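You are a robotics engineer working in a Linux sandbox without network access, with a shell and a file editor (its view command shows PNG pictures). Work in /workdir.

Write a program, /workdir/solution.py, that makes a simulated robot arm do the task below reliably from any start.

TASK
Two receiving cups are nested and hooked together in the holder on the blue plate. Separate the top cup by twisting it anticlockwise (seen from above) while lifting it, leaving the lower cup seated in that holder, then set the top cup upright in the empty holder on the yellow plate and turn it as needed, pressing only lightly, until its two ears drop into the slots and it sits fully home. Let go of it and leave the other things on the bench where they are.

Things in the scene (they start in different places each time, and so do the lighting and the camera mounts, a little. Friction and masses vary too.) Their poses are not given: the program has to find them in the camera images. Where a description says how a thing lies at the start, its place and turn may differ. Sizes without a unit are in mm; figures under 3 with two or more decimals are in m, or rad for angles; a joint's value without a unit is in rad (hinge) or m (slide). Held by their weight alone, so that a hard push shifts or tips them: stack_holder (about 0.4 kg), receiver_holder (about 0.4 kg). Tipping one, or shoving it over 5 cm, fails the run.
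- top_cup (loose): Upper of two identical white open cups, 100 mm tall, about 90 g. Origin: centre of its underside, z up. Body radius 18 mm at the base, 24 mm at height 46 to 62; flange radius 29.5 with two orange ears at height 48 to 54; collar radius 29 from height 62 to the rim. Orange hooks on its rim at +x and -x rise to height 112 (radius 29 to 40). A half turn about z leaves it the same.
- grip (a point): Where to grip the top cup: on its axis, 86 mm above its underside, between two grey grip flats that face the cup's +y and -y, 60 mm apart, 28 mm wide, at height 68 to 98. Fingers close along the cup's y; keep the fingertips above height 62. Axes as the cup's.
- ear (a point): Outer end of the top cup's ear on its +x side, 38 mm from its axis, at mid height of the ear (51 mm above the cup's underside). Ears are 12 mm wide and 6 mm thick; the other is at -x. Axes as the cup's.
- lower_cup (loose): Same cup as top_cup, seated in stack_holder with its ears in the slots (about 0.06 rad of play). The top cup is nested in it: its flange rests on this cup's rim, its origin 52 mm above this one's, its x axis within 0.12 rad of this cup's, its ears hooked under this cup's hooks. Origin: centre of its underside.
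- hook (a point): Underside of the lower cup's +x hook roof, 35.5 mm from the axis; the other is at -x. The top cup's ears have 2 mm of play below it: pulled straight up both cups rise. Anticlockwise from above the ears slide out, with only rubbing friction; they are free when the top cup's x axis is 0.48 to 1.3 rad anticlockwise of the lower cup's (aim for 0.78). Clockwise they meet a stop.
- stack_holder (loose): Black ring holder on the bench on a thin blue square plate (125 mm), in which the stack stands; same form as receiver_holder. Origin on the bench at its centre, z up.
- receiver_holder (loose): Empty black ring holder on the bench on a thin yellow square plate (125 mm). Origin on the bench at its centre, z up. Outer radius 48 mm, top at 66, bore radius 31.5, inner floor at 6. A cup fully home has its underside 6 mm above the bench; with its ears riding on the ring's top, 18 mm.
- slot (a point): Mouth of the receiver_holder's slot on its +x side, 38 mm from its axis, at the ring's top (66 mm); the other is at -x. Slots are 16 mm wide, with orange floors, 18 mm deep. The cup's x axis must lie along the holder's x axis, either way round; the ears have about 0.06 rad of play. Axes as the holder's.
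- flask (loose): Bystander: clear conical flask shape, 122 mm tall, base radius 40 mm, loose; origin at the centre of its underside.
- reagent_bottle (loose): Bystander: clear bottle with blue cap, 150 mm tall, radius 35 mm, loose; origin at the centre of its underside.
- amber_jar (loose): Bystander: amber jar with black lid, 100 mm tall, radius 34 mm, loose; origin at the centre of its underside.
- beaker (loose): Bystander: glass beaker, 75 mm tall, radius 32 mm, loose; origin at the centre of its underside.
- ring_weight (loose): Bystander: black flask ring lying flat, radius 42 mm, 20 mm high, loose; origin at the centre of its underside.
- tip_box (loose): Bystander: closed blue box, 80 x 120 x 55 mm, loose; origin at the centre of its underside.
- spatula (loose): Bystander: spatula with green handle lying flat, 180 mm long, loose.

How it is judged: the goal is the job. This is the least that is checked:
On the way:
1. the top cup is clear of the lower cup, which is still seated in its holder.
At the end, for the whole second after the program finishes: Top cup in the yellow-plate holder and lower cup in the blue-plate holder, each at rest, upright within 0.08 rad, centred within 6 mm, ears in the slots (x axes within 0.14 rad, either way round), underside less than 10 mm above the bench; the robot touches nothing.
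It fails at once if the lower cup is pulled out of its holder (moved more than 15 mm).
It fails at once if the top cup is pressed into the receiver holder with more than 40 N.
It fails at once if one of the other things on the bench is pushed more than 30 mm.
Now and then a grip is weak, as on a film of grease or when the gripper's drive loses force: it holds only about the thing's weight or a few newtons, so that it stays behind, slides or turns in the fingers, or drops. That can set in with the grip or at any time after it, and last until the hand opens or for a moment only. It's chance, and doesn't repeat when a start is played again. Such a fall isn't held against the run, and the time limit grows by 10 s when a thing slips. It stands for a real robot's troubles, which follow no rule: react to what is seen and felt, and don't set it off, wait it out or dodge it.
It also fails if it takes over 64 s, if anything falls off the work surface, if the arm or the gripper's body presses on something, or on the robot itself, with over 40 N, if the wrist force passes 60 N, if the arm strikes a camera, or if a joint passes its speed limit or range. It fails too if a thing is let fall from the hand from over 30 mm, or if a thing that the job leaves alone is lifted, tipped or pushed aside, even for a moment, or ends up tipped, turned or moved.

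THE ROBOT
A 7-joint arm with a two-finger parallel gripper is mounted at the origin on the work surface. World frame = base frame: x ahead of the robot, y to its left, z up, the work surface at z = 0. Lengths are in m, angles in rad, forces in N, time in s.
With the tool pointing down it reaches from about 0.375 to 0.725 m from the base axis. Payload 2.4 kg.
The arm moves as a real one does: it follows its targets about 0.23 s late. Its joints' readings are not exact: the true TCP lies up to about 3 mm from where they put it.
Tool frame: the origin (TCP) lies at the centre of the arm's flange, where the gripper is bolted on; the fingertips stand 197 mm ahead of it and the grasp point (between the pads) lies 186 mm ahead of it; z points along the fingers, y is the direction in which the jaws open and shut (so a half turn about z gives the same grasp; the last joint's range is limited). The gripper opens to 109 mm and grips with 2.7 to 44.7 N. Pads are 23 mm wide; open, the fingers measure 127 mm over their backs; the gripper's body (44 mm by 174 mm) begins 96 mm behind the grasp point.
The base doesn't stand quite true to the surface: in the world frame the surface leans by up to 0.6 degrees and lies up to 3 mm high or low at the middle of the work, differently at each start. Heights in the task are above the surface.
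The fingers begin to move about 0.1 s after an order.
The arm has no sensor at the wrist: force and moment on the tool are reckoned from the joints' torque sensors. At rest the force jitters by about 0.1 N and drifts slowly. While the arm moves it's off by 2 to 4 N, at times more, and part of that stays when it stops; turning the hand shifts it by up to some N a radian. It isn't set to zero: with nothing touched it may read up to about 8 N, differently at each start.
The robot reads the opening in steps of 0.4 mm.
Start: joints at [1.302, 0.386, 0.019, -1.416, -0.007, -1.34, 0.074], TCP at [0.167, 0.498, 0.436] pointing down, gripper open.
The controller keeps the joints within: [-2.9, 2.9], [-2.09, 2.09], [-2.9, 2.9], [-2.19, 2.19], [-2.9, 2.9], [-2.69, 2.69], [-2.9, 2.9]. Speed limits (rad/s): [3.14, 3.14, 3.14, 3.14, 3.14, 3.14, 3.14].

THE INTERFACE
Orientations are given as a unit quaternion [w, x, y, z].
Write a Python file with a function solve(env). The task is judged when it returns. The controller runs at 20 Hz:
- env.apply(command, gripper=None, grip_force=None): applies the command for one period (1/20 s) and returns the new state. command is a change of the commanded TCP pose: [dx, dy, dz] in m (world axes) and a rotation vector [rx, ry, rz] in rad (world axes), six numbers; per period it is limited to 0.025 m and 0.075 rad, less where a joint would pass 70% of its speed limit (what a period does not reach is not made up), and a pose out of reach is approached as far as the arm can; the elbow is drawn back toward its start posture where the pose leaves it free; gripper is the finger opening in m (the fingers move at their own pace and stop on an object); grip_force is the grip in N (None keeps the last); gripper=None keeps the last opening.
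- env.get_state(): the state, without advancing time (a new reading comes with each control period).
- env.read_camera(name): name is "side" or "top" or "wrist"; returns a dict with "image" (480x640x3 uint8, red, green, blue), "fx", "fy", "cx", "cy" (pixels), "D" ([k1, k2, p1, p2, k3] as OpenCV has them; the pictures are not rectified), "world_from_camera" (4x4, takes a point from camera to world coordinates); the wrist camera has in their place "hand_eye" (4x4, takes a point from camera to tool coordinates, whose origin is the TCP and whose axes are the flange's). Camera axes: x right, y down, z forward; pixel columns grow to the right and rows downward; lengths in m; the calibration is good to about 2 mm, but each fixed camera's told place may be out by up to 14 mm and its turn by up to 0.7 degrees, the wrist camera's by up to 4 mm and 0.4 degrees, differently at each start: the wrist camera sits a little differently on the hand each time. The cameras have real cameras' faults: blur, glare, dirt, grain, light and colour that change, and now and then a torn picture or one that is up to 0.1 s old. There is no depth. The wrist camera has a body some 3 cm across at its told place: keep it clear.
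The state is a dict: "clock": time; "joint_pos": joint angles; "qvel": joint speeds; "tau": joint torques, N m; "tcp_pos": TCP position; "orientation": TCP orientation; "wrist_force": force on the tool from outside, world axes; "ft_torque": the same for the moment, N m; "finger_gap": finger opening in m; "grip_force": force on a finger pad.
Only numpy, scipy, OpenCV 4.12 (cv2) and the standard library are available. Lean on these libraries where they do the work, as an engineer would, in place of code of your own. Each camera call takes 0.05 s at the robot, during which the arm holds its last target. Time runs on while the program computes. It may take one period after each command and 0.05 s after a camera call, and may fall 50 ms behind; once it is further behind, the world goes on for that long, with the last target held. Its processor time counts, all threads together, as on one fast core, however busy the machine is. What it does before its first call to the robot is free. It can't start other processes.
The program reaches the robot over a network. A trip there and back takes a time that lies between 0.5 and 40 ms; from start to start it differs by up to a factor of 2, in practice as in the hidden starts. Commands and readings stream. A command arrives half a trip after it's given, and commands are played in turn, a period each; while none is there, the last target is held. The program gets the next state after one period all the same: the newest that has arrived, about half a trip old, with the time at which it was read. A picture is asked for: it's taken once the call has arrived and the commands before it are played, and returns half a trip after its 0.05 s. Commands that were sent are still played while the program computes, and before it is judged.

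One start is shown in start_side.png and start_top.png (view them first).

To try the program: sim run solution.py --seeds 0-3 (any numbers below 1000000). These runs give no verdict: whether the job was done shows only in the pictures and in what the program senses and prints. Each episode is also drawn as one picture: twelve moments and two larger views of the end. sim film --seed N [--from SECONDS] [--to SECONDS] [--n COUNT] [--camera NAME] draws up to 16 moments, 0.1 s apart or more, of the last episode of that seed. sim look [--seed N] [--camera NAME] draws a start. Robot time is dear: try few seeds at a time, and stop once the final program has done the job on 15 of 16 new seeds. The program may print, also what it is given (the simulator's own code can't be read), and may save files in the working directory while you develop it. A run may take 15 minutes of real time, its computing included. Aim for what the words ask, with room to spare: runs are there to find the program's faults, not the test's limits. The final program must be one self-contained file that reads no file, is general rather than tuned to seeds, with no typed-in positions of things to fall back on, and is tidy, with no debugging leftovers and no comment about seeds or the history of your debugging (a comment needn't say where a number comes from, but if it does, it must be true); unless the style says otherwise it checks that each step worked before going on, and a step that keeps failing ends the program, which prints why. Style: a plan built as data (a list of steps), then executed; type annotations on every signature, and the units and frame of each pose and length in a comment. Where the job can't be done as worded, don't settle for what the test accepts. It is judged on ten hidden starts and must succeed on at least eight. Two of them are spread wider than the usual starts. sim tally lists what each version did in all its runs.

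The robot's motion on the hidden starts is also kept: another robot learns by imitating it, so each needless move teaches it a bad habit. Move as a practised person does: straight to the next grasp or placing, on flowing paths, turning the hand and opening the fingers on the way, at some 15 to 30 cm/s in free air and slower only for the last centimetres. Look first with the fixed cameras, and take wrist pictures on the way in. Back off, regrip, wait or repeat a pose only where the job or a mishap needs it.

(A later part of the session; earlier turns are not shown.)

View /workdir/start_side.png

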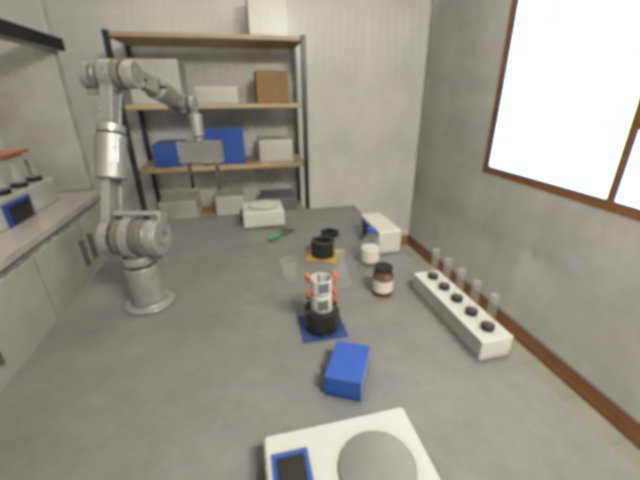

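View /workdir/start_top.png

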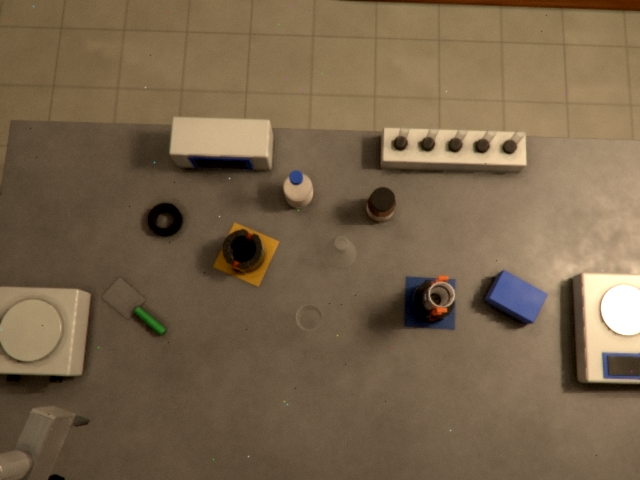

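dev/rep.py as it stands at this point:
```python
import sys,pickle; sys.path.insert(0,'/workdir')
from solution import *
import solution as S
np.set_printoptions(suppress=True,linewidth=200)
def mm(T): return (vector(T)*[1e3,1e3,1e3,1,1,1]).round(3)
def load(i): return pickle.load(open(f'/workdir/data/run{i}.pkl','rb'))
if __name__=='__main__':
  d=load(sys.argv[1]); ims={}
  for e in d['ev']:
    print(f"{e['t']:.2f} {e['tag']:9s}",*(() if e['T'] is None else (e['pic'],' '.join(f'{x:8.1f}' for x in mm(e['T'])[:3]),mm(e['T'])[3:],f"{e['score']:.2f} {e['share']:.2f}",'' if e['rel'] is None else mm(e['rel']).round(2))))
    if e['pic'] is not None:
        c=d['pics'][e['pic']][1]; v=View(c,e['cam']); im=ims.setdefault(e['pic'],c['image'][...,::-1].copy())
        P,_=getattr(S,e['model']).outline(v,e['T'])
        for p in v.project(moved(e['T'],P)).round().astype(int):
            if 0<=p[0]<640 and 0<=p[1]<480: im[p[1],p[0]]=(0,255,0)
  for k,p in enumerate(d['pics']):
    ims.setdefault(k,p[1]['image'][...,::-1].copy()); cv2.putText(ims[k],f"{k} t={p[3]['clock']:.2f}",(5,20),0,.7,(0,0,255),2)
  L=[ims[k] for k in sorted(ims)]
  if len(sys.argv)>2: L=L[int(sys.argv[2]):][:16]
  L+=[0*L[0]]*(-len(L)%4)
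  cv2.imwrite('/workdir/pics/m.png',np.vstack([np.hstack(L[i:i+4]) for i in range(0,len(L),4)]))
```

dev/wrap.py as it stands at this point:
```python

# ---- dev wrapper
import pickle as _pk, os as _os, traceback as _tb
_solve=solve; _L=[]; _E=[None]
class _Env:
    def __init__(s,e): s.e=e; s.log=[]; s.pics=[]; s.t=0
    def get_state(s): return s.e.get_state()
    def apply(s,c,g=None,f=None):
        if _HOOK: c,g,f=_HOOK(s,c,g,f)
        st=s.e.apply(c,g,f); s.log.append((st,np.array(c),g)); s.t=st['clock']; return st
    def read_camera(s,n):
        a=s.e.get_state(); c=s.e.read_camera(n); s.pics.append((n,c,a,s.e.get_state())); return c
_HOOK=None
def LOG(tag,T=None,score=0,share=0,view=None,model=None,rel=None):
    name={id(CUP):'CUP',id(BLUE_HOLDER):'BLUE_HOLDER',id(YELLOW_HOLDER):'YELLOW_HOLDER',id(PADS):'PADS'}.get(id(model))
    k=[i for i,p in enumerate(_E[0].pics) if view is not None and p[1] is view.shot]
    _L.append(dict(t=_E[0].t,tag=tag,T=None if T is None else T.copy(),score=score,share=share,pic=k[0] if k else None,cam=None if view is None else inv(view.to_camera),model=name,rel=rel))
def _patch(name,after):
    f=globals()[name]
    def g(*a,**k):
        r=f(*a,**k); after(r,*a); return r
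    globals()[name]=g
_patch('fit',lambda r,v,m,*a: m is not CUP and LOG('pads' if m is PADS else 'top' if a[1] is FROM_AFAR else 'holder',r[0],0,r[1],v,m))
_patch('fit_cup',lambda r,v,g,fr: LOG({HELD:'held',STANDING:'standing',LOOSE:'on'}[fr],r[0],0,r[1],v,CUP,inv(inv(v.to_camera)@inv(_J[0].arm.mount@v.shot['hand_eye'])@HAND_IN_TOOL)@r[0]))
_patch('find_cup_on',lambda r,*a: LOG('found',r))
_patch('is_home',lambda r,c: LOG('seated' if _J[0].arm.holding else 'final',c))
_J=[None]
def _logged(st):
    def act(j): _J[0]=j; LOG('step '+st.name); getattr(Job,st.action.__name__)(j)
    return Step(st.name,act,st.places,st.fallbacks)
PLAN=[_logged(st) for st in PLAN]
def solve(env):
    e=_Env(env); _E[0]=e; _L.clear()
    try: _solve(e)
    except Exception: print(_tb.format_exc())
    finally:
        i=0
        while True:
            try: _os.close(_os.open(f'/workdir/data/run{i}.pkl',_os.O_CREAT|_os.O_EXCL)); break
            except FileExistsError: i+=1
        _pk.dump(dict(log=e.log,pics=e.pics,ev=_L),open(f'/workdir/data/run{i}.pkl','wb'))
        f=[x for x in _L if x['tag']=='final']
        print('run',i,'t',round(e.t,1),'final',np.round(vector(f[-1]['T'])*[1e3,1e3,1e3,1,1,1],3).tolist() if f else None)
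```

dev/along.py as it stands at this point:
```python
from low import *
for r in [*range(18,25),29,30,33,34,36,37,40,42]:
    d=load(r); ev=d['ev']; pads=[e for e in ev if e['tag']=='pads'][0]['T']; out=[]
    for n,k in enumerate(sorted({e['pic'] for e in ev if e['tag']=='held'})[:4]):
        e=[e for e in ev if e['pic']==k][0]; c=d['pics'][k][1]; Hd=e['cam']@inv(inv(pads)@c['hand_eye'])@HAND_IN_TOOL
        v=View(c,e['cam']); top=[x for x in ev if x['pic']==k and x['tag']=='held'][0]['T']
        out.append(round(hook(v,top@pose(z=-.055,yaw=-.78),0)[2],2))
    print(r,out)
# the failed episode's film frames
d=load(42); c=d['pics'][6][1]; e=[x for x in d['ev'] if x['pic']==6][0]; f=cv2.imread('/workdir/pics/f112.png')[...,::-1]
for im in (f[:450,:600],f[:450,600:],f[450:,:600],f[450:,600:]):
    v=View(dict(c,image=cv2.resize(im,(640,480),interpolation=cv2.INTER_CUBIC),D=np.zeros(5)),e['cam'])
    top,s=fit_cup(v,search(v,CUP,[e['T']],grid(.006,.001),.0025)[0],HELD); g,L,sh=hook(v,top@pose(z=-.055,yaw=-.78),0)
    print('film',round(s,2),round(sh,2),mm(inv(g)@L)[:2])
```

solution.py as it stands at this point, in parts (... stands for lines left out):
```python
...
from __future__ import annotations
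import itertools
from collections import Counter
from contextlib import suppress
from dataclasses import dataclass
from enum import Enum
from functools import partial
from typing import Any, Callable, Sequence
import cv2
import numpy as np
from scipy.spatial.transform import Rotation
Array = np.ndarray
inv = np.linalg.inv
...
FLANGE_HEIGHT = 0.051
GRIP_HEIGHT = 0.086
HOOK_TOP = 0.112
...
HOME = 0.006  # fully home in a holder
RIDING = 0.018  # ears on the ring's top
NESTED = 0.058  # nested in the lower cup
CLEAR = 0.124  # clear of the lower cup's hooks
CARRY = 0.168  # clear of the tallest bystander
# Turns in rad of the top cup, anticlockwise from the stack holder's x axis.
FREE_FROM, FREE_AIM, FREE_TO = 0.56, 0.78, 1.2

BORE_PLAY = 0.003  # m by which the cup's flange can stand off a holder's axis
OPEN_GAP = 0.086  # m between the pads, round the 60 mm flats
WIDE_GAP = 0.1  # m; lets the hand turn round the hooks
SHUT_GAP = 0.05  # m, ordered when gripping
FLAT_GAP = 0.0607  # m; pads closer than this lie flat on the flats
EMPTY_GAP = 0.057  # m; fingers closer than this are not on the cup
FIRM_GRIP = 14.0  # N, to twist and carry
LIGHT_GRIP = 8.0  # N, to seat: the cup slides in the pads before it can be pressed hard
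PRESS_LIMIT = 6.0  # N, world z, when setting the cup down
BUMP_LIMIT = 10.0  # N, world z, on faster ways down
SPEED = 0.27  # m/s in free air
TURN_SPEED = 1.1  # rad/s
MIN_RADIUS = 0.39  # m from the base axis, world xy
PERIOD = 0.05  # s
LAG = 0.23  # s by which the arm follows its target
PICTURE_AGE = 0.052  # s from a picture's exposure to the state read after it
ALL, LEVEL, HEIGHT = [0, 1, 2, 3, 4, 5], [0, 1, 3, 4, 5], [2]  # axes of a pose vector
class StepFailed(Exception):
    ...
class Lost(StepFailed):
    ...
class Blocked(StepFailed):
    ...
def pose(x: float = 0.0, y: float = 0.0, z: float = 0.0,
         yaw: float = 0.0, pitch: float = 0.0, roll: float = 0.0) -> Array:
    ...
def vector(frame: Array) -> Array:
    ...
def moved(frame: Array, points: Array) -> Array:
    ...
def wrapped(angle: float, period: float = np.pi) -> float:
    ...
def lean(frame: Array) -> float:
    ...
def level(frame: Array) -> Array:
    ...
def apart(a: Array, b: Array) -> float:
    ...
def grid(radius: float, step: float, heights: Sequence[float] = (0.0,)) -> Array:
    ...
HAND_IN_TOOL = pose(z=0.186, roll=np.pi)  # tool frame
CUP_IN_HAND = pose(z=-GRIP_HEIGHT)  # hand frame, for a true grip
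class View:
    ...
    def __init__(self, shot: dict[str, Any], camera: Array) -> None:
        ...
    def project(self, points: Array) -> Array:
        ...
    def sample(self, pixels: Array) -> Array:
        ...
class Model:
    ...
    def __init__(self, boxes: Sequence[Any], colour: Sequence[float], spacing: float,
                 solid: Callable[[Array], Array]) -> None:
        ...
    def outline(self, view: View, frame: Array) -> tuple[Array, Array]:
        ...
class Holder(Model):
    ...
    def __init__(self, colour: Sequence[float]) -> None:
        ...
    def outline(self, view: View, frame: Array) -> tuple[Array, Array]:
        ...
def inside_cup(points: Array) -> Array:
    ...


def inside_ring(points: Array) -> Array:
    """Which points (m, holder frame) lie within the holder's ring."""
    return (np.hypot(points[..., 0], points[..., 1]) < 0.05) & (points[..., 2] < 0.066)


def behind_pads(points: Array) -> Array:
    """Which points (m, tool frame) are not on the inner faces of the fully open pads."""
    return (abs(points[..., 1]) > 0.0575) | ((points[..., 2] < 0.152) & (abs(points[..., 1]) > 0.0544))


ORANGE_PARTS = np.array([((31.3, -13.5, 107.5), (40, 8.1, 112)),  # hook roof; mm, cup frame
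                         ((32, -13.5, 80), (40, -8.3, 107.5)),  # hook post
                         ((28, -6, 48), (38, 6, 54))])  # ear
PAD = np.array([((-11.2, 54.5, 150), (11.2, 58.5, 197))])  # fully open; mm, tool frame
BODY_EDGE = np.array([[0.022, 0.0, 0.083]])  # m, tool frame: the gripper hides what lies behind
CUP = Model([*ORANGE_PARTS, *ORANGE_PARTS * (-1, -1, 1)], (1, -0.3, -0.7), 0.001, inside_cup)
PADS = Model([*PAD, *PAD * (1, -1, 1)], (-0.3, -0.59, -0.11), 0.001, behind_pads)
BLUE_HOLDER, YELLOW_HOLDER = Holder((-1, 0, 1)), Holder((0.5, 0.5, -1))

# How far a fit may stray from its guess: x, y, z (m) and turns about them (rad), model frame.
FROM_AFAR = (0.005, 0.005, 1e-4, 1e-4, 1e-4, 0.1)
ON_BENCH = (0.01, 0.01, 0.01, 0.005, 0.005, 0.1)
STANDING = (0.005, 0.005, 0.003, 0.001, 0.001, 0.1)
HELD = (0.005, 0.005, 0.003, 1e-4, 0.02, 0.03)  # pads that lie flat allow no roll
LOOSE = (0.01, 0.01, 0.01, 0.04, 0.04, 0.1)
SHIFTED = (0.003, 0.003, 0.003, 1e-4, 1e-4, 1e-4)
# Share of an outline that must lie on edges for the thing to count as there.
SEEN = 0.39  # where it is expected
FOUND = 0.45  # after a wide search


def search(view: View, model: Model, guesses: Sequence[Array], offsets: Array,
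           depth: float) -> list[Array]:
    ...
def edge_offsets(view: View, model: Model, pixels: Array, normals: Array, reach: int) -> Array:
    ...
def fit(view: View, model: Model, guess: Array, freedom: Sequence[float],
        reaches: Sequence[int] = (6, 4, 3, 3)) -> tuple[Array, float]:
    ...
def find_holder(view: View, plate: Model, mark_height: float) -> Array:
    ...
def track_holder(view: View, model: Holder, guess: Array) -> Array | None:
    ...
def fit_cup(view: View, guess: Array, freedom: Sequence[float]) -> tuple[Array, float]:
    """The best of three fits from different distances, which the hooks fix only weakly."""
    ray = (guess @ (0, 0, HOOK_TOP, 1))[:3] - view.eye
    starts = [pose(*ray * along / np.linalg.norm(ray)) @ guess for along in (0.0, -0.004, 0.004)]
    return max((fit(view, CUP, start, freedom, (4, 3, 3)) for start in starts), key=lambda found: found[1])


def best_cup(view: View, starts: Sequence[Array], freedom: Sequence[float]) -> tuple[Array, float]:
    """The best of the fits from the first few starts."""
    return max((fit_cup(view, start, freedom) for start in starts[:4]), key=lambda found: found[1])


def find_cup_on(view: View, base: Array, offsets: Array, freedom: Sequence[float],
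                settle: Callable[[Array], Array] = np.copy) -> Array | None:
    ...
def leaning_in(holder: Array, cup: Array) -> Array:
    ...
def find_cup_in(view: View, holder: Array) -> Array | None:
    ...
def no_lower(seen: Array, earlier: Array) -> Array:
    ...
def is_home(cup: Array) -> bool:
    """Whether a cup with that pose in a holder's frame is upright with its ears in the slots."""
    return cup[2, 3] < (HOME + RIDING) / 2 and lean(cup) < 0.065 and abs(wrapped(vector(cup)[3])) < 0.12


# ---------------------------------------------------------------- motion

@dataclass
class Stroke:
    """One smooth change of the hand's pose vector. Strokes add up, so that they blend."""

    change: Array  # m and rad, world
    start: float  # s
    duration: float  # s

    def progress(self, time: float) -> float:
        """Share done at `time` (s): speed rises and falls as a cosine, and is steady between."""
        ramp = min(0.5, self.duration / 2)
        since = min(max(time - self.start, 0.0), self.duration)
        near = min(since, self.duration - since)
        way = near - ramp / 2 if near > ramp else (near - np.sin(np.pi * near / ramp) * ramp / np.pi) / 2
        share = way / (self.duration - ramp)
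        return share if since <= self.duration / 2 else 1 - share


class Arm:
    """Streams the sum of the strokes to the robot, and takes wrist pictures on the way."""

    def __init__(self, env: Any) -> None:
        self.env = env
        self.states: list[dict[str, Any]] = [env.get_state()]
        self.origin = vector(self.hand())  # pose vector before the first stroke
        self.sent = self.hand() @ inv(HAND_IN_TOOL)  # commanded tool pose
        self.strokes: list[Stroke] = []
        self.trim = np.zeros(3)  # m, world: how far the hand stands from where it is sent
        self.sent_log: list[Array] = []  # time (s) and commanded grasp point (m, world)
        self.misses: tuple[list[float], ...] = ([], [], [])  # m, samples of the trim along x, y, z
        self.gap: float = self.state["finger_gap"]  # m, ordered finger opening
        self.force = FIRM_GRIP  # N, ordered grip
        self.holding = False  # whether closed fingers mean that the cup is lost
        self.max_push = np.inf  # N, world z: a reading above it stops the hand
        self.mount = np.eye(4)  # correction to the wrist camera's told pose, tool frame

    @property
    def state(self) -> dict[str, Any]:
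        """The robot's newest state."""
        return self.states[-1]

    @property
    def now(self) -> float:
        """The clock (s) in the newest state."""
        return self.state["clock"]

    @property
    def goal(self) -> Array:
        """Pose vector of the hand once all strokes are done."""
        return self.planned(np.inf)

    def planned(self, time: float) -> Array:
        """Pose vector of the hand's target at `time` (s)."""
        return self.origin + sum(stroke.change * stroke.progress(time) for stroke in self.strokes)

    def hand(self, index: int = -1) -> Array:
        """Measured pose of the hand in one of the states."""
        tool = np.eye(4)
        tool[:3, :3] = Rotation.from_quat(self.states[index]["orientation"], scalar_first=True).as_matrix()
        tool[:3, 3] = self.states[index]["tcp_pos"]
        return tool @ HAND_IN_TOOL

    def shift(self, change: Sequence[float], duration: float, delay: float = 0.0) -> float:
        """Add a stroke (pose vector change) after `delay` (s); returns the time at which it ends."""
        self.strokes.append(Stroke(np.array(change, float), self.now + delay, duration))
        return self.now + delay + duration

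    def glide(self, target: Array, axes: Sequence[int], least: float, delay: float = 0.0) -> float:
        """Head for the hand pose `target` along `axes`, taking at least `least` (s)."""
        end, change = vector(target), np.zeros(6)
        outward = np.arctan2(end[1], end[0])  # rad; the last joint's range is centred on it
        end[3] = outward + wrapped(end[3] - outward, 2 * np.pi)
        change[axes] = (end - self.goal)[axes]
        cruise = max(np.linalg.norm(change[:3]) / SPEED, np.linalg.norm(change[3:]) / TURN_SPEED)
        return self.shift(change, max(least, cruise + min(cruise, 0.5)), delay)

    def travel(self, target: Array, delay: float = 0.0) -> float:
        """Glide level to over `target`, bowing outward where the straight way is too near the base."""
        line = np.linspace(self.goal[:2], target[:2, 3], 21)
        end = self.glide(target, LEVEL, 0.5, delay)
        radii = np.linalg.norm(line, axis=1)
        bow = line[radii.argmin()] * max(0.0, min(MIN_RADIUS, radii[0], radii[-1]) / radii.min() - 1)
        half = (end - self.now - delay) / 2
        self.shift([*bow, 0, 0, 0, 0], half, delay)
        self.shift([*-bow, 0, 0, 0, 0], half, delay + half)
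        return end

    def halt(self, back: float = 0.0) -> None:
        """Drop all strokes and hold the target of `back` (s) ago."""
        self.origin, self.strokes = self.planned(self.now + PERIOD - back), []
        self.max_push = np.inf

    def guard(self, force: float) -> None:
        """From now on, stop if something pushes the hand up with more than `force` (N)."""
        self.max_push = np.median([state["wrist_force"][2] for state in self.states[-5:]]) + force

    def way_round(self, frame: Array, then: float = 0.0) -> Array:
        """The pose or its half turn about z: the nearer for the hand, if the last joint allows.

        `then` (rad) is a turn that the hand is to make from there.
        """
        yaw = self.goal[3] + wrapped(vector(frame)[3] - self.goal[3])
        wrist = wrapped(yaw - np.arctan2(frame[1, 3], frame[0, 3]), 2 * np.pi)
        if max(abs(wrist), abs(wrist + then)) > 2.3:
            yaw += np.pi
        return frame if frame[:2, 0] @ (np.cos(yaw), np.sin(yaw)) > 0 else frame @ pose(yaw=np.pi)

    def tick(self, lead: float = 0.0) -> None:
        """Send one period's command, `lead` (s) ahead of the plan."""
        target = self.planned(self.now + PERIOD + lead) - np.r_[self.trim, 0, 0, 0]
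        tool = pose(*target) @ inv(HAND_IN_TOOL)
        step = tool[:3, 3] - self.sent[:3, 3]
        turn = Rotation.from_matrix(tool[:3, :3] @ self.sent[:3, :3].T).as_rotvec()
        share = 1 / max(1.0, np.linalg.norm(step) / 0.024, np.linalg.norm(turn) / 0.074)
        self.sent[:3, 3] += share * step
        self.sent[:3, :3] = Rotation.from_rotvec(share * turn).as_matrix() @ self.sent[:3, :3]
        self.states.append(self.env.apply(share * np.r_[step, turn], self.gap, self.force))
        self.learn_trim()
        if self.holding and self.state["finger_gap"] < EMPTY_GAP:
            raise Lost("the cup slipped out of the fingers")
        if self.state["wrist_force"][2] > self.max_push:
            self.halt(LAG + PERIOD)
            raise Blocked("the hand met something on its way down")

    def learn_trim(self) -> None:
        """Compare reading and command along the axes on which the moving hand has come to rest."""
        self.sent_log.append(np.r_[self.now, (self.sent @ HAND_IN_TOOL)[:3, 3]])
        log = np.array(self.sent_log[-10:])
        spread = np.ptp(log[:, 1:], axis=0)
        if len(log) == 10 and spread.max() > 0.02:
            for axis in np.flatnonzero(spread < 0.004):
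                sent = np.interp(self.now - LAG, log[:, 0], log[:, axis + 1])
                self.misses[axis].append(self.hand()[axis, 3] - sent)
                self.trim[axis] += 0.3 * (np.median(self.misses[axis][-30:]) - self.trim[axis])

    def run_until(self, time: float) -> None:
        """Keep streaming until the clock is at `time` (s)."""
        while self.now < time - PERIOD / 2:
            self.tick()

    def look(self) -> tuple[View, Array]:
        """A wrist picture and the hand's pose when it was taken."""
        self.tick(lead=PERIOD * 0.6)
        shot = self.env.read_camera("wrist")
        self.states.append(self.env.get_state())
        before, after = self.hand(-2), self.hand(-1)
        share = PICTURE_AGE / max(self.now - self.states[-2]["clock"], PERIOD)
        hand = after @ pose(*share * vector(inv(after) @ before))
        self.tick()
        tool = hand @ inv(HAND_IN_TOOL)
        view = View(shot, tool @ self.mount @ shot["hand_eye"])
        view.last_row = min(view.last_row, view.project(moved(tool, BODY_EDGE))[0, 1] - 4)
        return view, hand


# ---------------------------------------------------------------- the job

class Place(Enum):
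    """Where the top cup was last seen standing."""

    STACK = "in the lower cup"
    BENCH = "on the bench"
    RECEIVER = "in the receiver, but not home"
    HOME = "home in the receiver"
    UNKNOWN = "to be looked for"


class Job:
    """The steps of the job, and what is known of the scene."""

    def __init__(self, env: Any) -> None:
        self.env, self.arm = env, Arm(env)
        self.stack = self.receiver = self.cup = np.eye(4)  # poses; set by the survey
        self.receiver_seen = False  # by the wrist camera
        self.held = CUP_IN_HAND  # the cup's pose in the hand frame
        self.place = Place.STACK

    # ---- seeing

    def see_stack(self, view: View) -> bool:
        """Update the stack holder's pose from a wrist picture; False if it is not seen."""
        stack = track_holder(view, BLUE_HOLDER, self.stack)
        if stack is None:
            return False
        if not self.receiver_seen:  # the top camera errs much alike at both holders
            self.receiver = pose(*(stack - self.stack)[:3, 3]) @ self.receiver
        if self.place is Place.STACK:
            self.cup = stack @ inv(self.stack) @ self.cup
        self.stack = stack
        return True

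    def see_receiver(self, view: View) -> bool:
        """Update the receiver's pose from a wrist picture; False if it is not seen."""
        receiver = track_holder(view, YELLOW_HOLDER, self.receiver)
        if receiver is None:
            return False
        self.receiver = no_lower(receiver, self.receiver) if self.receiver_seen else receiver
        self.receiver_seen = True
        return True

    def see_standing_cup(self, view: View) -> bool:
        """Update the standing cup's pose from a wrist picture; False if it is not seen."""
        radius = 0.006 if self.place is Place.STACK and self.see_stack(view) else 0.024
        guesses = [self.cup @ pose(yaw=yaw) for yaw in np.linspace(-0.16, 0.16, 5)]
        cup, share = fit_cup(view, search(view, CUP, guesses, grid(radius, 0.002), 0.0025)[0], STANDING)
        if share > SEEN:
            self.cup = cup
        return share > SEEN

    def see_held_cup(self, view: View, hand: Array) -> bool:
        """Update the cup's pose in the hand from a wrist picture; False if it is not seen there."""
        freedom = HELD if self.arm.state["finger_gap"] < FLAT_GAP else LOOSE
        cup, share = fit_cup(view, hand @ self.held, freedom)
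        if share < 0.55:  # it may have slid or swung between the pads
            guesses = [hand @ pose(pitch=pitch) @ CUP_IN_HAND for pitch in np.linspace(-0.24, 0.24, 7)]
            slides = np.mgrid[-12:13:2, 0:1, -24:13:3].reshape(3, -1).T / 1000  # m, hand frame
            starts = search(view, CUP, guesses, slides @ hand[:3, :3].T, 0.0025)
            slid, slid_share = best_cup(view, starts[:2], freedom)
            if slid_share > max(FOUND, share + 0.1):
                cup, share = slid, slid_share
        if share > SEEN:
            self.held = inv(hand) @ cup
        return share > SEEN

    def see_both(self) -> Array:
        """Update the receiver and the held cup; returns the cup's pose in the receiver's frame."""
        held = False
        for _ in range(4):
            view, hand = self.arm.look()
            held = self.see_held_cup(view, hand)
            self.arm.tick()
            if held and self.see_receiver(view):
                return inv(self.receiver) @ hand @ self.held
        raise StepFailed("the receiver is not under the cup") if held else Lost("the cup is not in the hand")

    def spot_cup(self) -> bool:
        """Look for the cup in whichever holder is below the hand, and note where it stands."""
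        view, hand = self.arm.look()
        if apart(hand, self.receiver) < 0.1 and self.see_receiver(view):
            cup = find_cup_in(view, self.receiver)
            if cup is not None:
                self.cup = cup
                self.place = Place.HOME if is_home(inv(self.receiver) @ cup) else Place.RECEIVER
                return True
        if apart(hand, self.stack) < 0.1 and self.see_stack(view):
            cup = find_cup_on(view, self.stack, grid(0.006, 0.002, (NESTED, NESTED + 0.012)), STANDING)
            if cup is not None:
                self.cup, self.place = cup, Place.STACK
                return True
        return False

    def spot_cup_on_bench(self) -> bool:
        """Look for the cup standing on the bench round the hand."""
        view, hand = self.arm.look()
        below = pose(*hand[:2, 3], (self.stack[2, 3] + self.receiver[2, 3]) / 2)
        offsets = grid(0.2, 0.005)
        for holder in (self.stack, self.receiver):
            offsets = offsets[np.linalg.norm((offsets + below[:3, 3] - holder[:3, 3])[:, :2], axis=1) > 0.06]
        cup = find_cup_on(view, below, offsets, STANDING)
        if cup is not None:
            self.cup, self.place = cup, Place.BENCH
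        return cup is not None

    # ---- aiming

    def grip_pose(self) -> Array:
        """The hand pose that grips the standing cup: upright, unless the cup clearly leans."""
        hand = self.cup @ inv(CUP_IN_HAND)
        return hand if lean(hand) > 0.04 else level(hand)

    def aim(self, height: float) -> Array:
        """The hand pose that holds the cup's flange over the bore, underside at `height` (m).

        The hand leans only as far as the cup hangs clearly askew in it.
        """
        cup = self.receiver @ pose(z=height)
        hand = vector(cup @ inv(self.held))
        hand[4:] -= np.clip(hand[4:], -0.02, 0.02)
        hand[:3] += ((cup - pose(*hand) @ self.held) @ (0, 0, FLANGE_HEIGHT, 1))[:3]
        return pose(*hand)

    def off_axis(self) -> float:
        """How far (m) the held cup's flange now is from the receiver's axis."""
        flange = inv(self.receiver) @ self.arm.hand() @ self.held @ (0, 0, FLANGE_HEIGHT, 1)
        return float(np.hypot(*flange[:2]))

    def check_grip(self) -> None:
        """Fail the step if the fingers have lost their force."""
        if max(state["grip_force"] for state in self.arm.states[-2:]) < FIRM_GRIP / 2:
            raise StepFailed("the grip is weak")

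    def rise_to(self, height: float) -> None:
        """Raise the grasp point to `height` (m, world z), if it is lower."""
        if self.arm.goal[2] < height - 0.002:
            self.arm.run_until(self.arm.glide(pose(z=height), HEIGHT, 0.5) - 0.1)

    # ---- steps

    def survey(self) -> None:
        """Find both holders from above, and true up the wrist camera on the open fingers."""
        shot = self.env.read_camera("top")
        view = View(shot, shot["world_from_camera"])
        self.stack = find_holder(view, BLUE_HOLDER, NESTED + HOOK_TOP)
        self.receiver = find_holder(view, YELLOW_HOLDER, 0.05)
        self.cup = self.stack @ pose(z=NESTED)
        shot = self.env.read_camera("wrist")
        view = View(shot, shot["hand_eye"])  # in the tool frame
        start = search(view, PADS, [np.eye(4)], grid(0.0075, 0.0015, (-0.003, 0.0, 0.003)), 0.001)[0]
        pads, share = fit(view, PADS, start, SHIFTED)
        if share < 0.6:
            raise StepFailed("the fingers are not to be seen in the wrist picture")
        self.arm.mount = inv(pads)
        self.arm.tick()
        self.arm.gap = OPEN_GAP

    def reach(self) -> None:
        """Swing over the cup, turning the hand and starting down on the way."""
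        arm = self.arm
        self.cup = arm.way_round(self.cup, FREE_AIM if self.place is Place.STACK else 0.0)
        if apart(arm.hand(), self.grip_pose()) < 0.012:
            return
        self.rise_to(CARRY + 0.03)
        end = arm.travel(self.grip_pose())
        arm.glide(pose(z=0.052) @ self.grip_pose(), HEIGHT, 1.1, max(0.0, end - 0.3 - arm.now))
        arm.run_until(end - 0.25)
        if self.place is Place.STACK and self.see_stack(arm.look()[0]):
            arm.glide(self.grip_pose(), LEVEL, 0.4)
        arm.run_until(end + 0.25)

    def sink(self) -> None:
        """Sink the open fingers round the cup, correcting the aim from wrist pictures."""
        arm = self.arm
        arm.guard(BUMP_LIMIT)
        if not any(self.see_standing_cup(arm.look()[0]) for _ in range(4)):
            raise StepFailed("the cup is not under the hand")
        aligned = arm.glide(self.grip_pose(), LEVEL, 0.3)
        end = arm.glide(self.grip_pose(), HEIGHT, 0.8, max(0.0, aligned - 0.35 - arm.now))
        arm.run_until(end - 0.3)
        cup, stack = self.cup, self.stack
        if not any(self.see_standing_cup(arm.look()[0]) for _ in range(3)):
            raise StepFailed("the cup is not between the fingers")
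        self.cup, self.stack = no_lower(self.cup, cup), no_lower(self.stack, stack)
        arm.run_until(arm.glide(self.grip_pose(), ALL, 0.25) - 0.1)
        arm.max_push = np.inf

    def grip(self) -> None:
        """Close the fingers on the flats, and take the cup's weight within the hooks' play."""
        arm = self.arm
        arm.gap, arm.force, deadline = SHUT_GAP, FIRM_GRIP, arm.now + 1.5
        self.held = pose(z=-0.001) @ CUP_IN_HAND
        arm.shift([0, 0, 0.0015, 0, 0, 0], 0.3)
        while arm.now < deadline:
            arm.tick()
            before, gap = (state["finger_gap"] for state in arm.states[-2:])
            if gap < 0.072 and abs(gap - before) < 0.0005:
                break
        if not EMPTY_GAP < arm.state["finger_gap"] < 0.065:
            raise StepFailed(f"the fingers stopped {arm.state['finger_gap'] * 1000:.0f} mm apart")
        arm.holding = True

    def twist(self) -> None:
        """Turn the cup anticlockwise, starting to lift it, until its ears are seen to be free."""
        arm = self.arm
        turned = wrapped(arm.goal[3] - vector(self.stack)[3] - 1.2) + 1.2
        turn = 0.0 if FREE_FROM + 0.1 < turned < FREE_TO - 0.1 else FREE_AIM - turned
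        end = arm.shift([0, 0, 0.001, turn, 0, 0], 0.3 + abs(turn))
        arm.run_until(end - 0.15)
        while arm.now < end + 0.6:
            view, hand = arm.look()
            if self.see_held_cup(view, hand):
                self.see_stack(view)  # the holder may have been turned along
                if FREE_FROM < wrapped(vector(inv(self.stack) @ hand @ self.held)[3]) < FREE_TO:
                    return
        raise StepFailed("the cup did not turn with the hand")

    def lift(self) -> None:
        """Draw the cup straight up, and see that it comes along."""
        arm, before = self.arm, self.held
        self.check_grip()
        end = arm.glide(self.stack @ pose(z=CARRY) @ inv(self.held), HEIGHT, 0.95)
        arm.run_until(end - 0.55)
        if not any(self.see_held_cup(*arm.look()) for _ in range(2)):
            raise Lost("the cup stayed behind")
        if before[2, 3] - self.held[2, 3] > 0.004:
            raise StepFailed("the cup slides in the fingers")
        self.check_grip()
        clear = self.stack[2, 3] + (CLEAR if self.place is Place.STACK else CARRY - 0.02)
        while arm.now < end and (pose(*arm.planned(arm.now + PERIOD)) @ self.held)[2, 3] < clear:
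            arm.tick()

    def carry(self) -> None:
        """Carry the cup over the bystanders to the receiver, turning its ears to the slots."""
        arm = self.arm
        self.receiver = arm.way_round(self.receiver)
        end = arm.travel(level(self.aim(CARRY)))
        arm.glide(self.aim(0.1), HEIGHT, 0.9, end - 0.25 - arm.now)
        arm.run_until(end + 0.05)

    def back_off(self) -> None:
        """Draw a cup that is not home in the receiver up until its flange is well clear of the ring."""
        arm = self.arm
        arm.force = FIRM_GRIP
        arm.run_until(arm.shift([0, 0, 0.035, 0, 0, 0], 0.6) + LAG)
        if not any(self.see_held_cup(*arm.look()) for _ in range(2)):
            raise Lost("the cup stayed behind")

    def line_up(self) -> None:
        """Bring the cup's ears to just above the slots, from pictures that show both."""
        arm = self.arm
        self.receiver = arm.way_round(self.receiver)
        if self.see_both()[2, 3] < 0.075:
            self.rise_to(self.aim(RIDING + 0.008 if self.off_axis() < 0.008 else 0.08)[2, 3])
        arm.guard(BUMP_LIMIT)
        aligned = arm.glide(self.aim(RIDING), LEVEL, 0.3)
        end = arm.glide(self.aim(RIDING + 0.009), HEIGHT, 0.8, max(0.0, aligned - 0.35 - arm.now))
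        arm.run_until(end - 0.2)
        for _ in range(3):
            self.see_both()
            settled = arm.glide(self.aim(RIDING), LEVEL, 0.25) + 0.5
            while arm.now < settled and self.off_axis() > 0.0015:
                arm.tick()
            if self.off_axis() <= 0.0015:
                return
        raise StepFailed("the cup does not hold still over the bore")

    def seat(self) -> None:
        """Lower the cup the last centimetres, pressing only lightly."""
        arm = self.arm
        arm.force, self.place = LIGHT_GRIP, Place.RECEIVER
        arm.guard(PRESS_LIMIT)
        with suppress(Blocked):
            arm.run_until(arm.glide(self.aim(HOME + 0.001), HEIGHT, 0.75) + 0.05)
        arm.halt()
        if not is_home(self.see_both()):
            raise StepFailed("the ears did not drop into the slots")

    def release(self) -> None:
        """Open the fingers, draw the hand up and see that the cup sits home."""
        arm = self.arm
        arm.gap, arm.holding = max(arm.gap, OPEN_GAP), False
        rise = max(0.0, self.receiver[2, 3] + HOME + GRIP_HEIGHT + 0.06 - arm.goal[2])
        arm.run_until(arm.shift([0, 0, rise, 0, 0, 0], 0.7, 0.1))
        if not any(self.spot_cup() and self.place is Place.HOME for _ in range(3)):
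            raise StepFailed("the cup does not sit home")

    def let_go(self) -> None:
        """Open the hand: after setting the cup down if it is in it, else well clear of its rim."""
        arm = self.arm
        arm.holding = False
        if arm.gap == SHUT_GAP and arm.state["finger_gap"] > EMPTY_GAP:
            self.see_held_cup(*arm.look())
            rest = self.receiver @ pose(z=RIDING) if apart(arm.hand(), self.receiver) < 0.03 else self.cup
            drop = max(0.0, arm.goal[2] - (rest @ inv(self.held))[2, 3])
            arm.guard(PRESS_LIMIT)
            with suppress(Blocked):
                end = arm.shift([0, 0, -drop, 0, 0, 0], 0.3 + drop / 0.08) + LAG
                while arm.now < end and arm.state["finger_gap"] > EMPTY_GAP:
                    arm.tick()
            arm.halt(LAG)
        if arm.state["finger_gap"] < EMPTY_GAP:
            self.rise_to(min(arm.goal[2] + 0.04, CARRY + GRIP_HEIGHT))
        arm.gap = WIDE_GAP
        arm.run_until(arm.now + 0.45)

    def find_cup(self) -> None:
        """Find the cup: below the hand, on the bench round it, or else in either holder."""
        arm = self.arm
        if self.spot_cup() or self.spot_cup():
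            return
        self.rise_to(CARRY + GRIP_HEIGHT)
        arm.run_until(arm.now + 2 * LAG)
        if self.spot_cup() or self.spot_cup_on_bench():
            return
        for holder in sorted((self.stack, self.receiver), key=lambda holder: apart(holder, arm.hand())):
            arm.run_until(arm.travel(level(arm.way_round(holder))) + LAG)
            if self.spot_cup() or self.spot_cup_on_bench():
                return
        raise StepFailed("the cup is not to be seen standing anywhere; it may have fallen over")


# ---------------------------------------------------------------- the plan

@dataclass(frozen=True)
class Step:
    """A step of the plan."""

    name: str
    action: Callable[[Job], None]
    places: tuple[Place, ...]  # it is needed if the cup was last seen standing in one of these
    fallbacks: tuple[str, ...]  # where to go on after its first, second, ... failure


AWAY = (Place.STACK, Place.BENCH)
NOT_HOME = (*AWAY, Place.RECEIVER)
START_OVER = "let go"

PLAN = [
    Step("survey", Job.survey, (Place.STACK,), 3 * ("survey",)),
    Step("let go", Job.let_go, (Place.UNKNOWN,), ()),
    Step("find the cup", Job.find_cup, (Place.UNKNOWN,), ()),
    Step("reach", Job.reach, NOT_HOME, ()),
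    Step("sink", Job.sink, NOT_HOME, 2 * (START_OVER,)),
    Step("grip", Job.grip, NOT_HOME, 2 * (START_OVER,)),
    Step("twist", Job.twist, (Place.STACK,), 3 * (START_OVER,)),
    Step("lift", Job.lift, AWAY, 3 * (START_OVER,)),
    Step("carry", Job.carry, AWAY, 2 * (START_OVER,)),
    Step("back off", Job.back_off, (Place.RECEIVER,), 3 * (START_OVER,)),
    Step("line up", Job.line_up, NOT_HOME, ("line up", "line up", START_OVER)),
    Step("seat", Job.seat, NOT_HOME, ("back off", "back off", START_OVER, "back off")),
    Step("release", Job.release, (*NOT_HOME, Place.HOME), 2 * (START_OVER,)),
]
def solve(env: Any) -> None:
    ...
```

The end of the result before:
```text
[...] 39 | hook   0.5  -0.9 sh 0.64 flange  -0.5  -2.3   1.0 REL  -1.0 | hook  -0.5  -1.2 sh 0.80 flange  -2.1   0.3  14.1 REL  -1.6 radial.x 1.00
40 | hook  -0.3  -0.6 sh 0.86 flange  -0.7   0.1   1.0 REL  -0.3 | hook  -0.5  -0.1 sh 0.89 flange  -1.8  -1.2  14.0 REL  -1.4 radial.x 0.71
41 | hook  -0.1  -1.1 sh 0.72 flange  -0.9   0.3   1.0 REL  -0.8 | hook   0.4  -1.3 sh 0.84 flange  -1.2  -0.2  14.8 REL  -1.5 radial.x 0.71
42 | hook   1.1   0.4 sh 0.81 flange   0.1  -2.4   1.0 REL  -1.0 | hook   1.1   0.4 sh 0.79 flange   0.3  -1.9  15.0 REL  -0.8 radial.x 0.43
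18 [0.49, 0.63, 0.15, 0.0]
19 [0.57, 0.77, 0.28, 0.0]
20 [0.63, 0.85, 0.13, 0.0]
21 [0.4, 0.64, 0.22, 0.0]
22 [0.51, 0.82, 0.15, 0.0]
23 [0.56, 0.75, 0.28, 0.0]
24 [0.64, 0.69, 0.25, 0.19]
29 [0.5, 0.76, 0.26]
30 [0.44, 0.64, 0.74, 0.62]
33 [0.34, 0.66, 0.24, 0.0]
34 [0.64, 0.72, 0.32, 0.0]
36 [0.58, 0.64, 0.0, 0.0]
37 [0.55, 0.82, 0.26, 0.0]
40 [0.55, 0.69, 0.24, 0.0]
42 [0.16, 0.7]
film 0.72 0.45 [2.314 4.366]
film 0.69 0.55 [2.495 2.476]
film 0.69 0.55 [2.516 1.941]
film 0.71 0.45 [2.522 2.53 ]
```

```bash
cd /workdir && python3 - <<'E'
s=open('solution.py').read()
def rep(a,b,n=1):
    global s
    assert s.count(a)==n,(a,s.count(a)); s=s.replace(a,b)
rep('''BORE_PLAY = 0.003''','''SWERVE = 0.0014  # m toward the base axis, world xy: joint friction bends the start of a lift
BORE_PLAY = 0.003''')
rep('''def behind_pads(''','''def beside_top_cup(points: Array) -> Array:
    """Which points (m, lower cup's frame) round its +x hook are too near the top cup to be told apart."""
    return ((points[..., 0] < 0.033) | (points[..., 1] > 0.006)) & (points[..., 2] < 0.115)


def behind_pads(''')
rep('''CUP = Model([*ORANGE_PARTS, *ORANGE_PARTS * (-1, -1, 1)], (1, -0.3, -0.7), 0.001, inside_cup)
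''','''ORANGE = (1, -0.3, -0.7)  # weights of red, green and blue
CUP = Model([*ORANGE_PARTS, *ORANGE_PARTS * (-1, -1, 1)], ORANGE, 0.001, inside_cup)
HOOK = Model(ORANGE_PARTS[:2], ORANGE, 0.0005, beside_top_cup)
''')
rep('''SHIFTED = (''','''SLID = (0.003, 0.003, 1e-4, 1e-4, 1e-4, 0.001)
SHIFTED = (''')
rep('''def best_cup(''','''def fit_hook(view: View, guess: Array) -> tuple[Array, float]:
    """The lower cup's pose near `guess`, x toward the camera, and the share of its near hook that fits."""
    if (view.eye - guess[:3, 3]) @ guess[:3, 0] < 0:
        guess = guess @ pose(yaw=np.pi)
    return fit(view, HOOK, search(view, HOOK, [guess], grid(0.004, 0.001), 0.001)[0], SLID, (3, 3, 2))


def best_cup(''')
rep('''def grid(''','''def outward_at(frame: Array) -> Array:
    """The level unit vector (world) that points away from the base axis at the pose."""
    return np.r_[frame[:2, 3], 0] / np.linalg.norm(frame[:2, 3])


def grid(''')
rep('''    def spot_cup(self)''','''    def see_hook_gap(self) -> Array | None:
        """The shift (m, world) that aims the held cup's flange between the lower cup's hooks."""
        view, hand = self.arm.look()
        lower, share = fit_hook(view, self.stack @ pose(z=HOME))
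        if share < SEEN or not self.see_held_cup(view, hand):
            return None
        flange, ear = moved(hand @ self.held, np.array([(0, 0, FLANGE_HEIGHT), (0.033, 0, FLANGE_HEIGHT)]))
        target = (lower @ (0, 0, NESTED - HOME + FLANGE_HEIGHT + 0.001, 1))[:3]
        ray = ear - view.eye
        flange += ray * (target[2] - flange[2]) / ray[2]  # its height is known better than it is seen
        return lower[:3, 0] * (lower[:3, 0] @ (target + SWERVE / 2 * outward_at(lower) - flange))

    def lower_cup_follows(self, view: View, hand: Array) -> bool:
        """Whether the picture shows the lower cup hanging under the held one and not in its holder."""
        hanging = self.stack @ pose(z=(inv(self.stack) @ hand @ self.held)[2, 3] - NESTED + HOME - 0.003)
        if fit_hook(view, hanging)[1] < SEEN:
            return False
        stack = track_holder(view, BLUE_HOLDER, self.stack)
        return stack is not None and fit_hook(view, stack @ pose(z=HOME))[1] < SEEN

    def spot_cup(self)''')
rep('''        end = arm.shift([0, 0, 0.001, turn, 0, 0], 0.3 + abs(turn))
''','''        end = arm.shift([*SWERVE * outward_at(self.stack)[:2], 0.001, turn, 0, 0], 0.3 + abs(turn))
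''')
rep('''    def lift(self) -> None:
        """Draw the cup straight up, and see that it comes along."""''','''    def centre(self) -> None:
        """See that the flange will pass between the lower cup's hooks, easing it over if not."""
        arm = self.arm
        for _ in range(5):
            shift = self.see_hook_gap()
            if shift is not None:
                end = arm.shift([*shift, 0, 0, 0], 0.15)
                if np.linalg.norm(shift) < 0.001:
                    return
                arm.run_until(end + LAG)
        raise StepFailed("the flange is not seen to be clear of the lower cup's hooks")

    def lift(self) -> None:
        """Draw the cup straight up, and see that it comes along and that the lower cup does not."""''')
rep('''        arm.run_until(end - 0.55)
        if not any(self.see_held_cup(*arm.look()) for _ in range(2)):
            raise Lost("the cup stayed behind")
''','''        arm.run_until(end - 0.4)
        view, hand = arm.look()
        if not (self.see_held_cup(view, hand) or self.see_held_cup(*arm.look())):
            raise Lost("the cup stayed behind")
        if self.place is Place.STACK and self.lower_cup_follows(view, hand):
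            raise StepFailed("the lower cup comes along")
''')
rep('''    Step("lift", Job''','''    Step("centre", Job.centre, (Place.STACK,), 2 * (START_OVER,)),
    Step("lift", Job''')
open('solution.py','w').write(s)
print([ (i+1,len(l)) for i,l in enumerate(s.splitlines()) if len(l)>110])
w=open('dev/wrap.py').read()
w=w.replace("id(PADS):'PADS'}","id(PADS):'PADS',id(HOOK):'HOOK'}").replace("LOG('pads' if m is PADS","LOG('hook' if m is HOOK else 'pads' if m is PADS")
w=w.replace("_J=[None]","""_shg=Job.see_hook_gap
def _g(j):
    r=_shg(j); print('   gap',None if r is None else np.round(r*1e3,1),'%.1f'%(0 if r is None else r@outward_at(j.stack)*1e3)); return r
Job.see_hook_gap=_g
_J=[None]""")
open('dev/wrap.py','w').write(w)
E
python3 - <<'E'
import sys; sys.path.insert(0,'dev')
from rep import *
d=load(42); c=d['pics'][6][1]; e=[x for x in d['ev'] if x['pic']==6][0]; f=cv2.imread('/workdir/pics/f112.png')[...,::-1]; H=[x for x in d['ev'] if x['tag']=='holder'][-1]['T']
for im in (f[:450,600:],f[450:,:600]):
    best=None
    for dz in np.arange(-.01,.09,.005):
        v=View(dict(c,image=cv2.resize(im,(640,480),interpolation=cv2.INTER_CUBIC),D=np.zeros(5)),pose(z=dz)@e['cam'])
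        T,s=fit(v,BLUE_HOLDER,search(v,BLUE_HOLDER,[level(H)],grid(.02,.004),.004)[0],ON_BENCH)
        if best is None or s>best[0]: best=s,v,T,dz
    s,v,T,dz=best; top=pose(z=dz)@e['T']; top,_=fit_cup(v,search(v,CUP,[top],grid(.006,.001),.0025)[0],HELD); h=(inv(T)@top)[2,3]
    print('lifted %.0f'%((h-NESTED)*1e3),'holder %.2f'%s,'hanging %.2f'%fit_hook(v,T@pose(z=h-NESTED+HOME-.003))[1],'home %.2f'%fit_hook(v,T@pose(z=HOME))[1])
E
```

```text
[]
lifted 29 holder 0.86 hanging 0.56 home 0.52
lifted 104 holder 0.82 hanging 0.00 home 0.24
```

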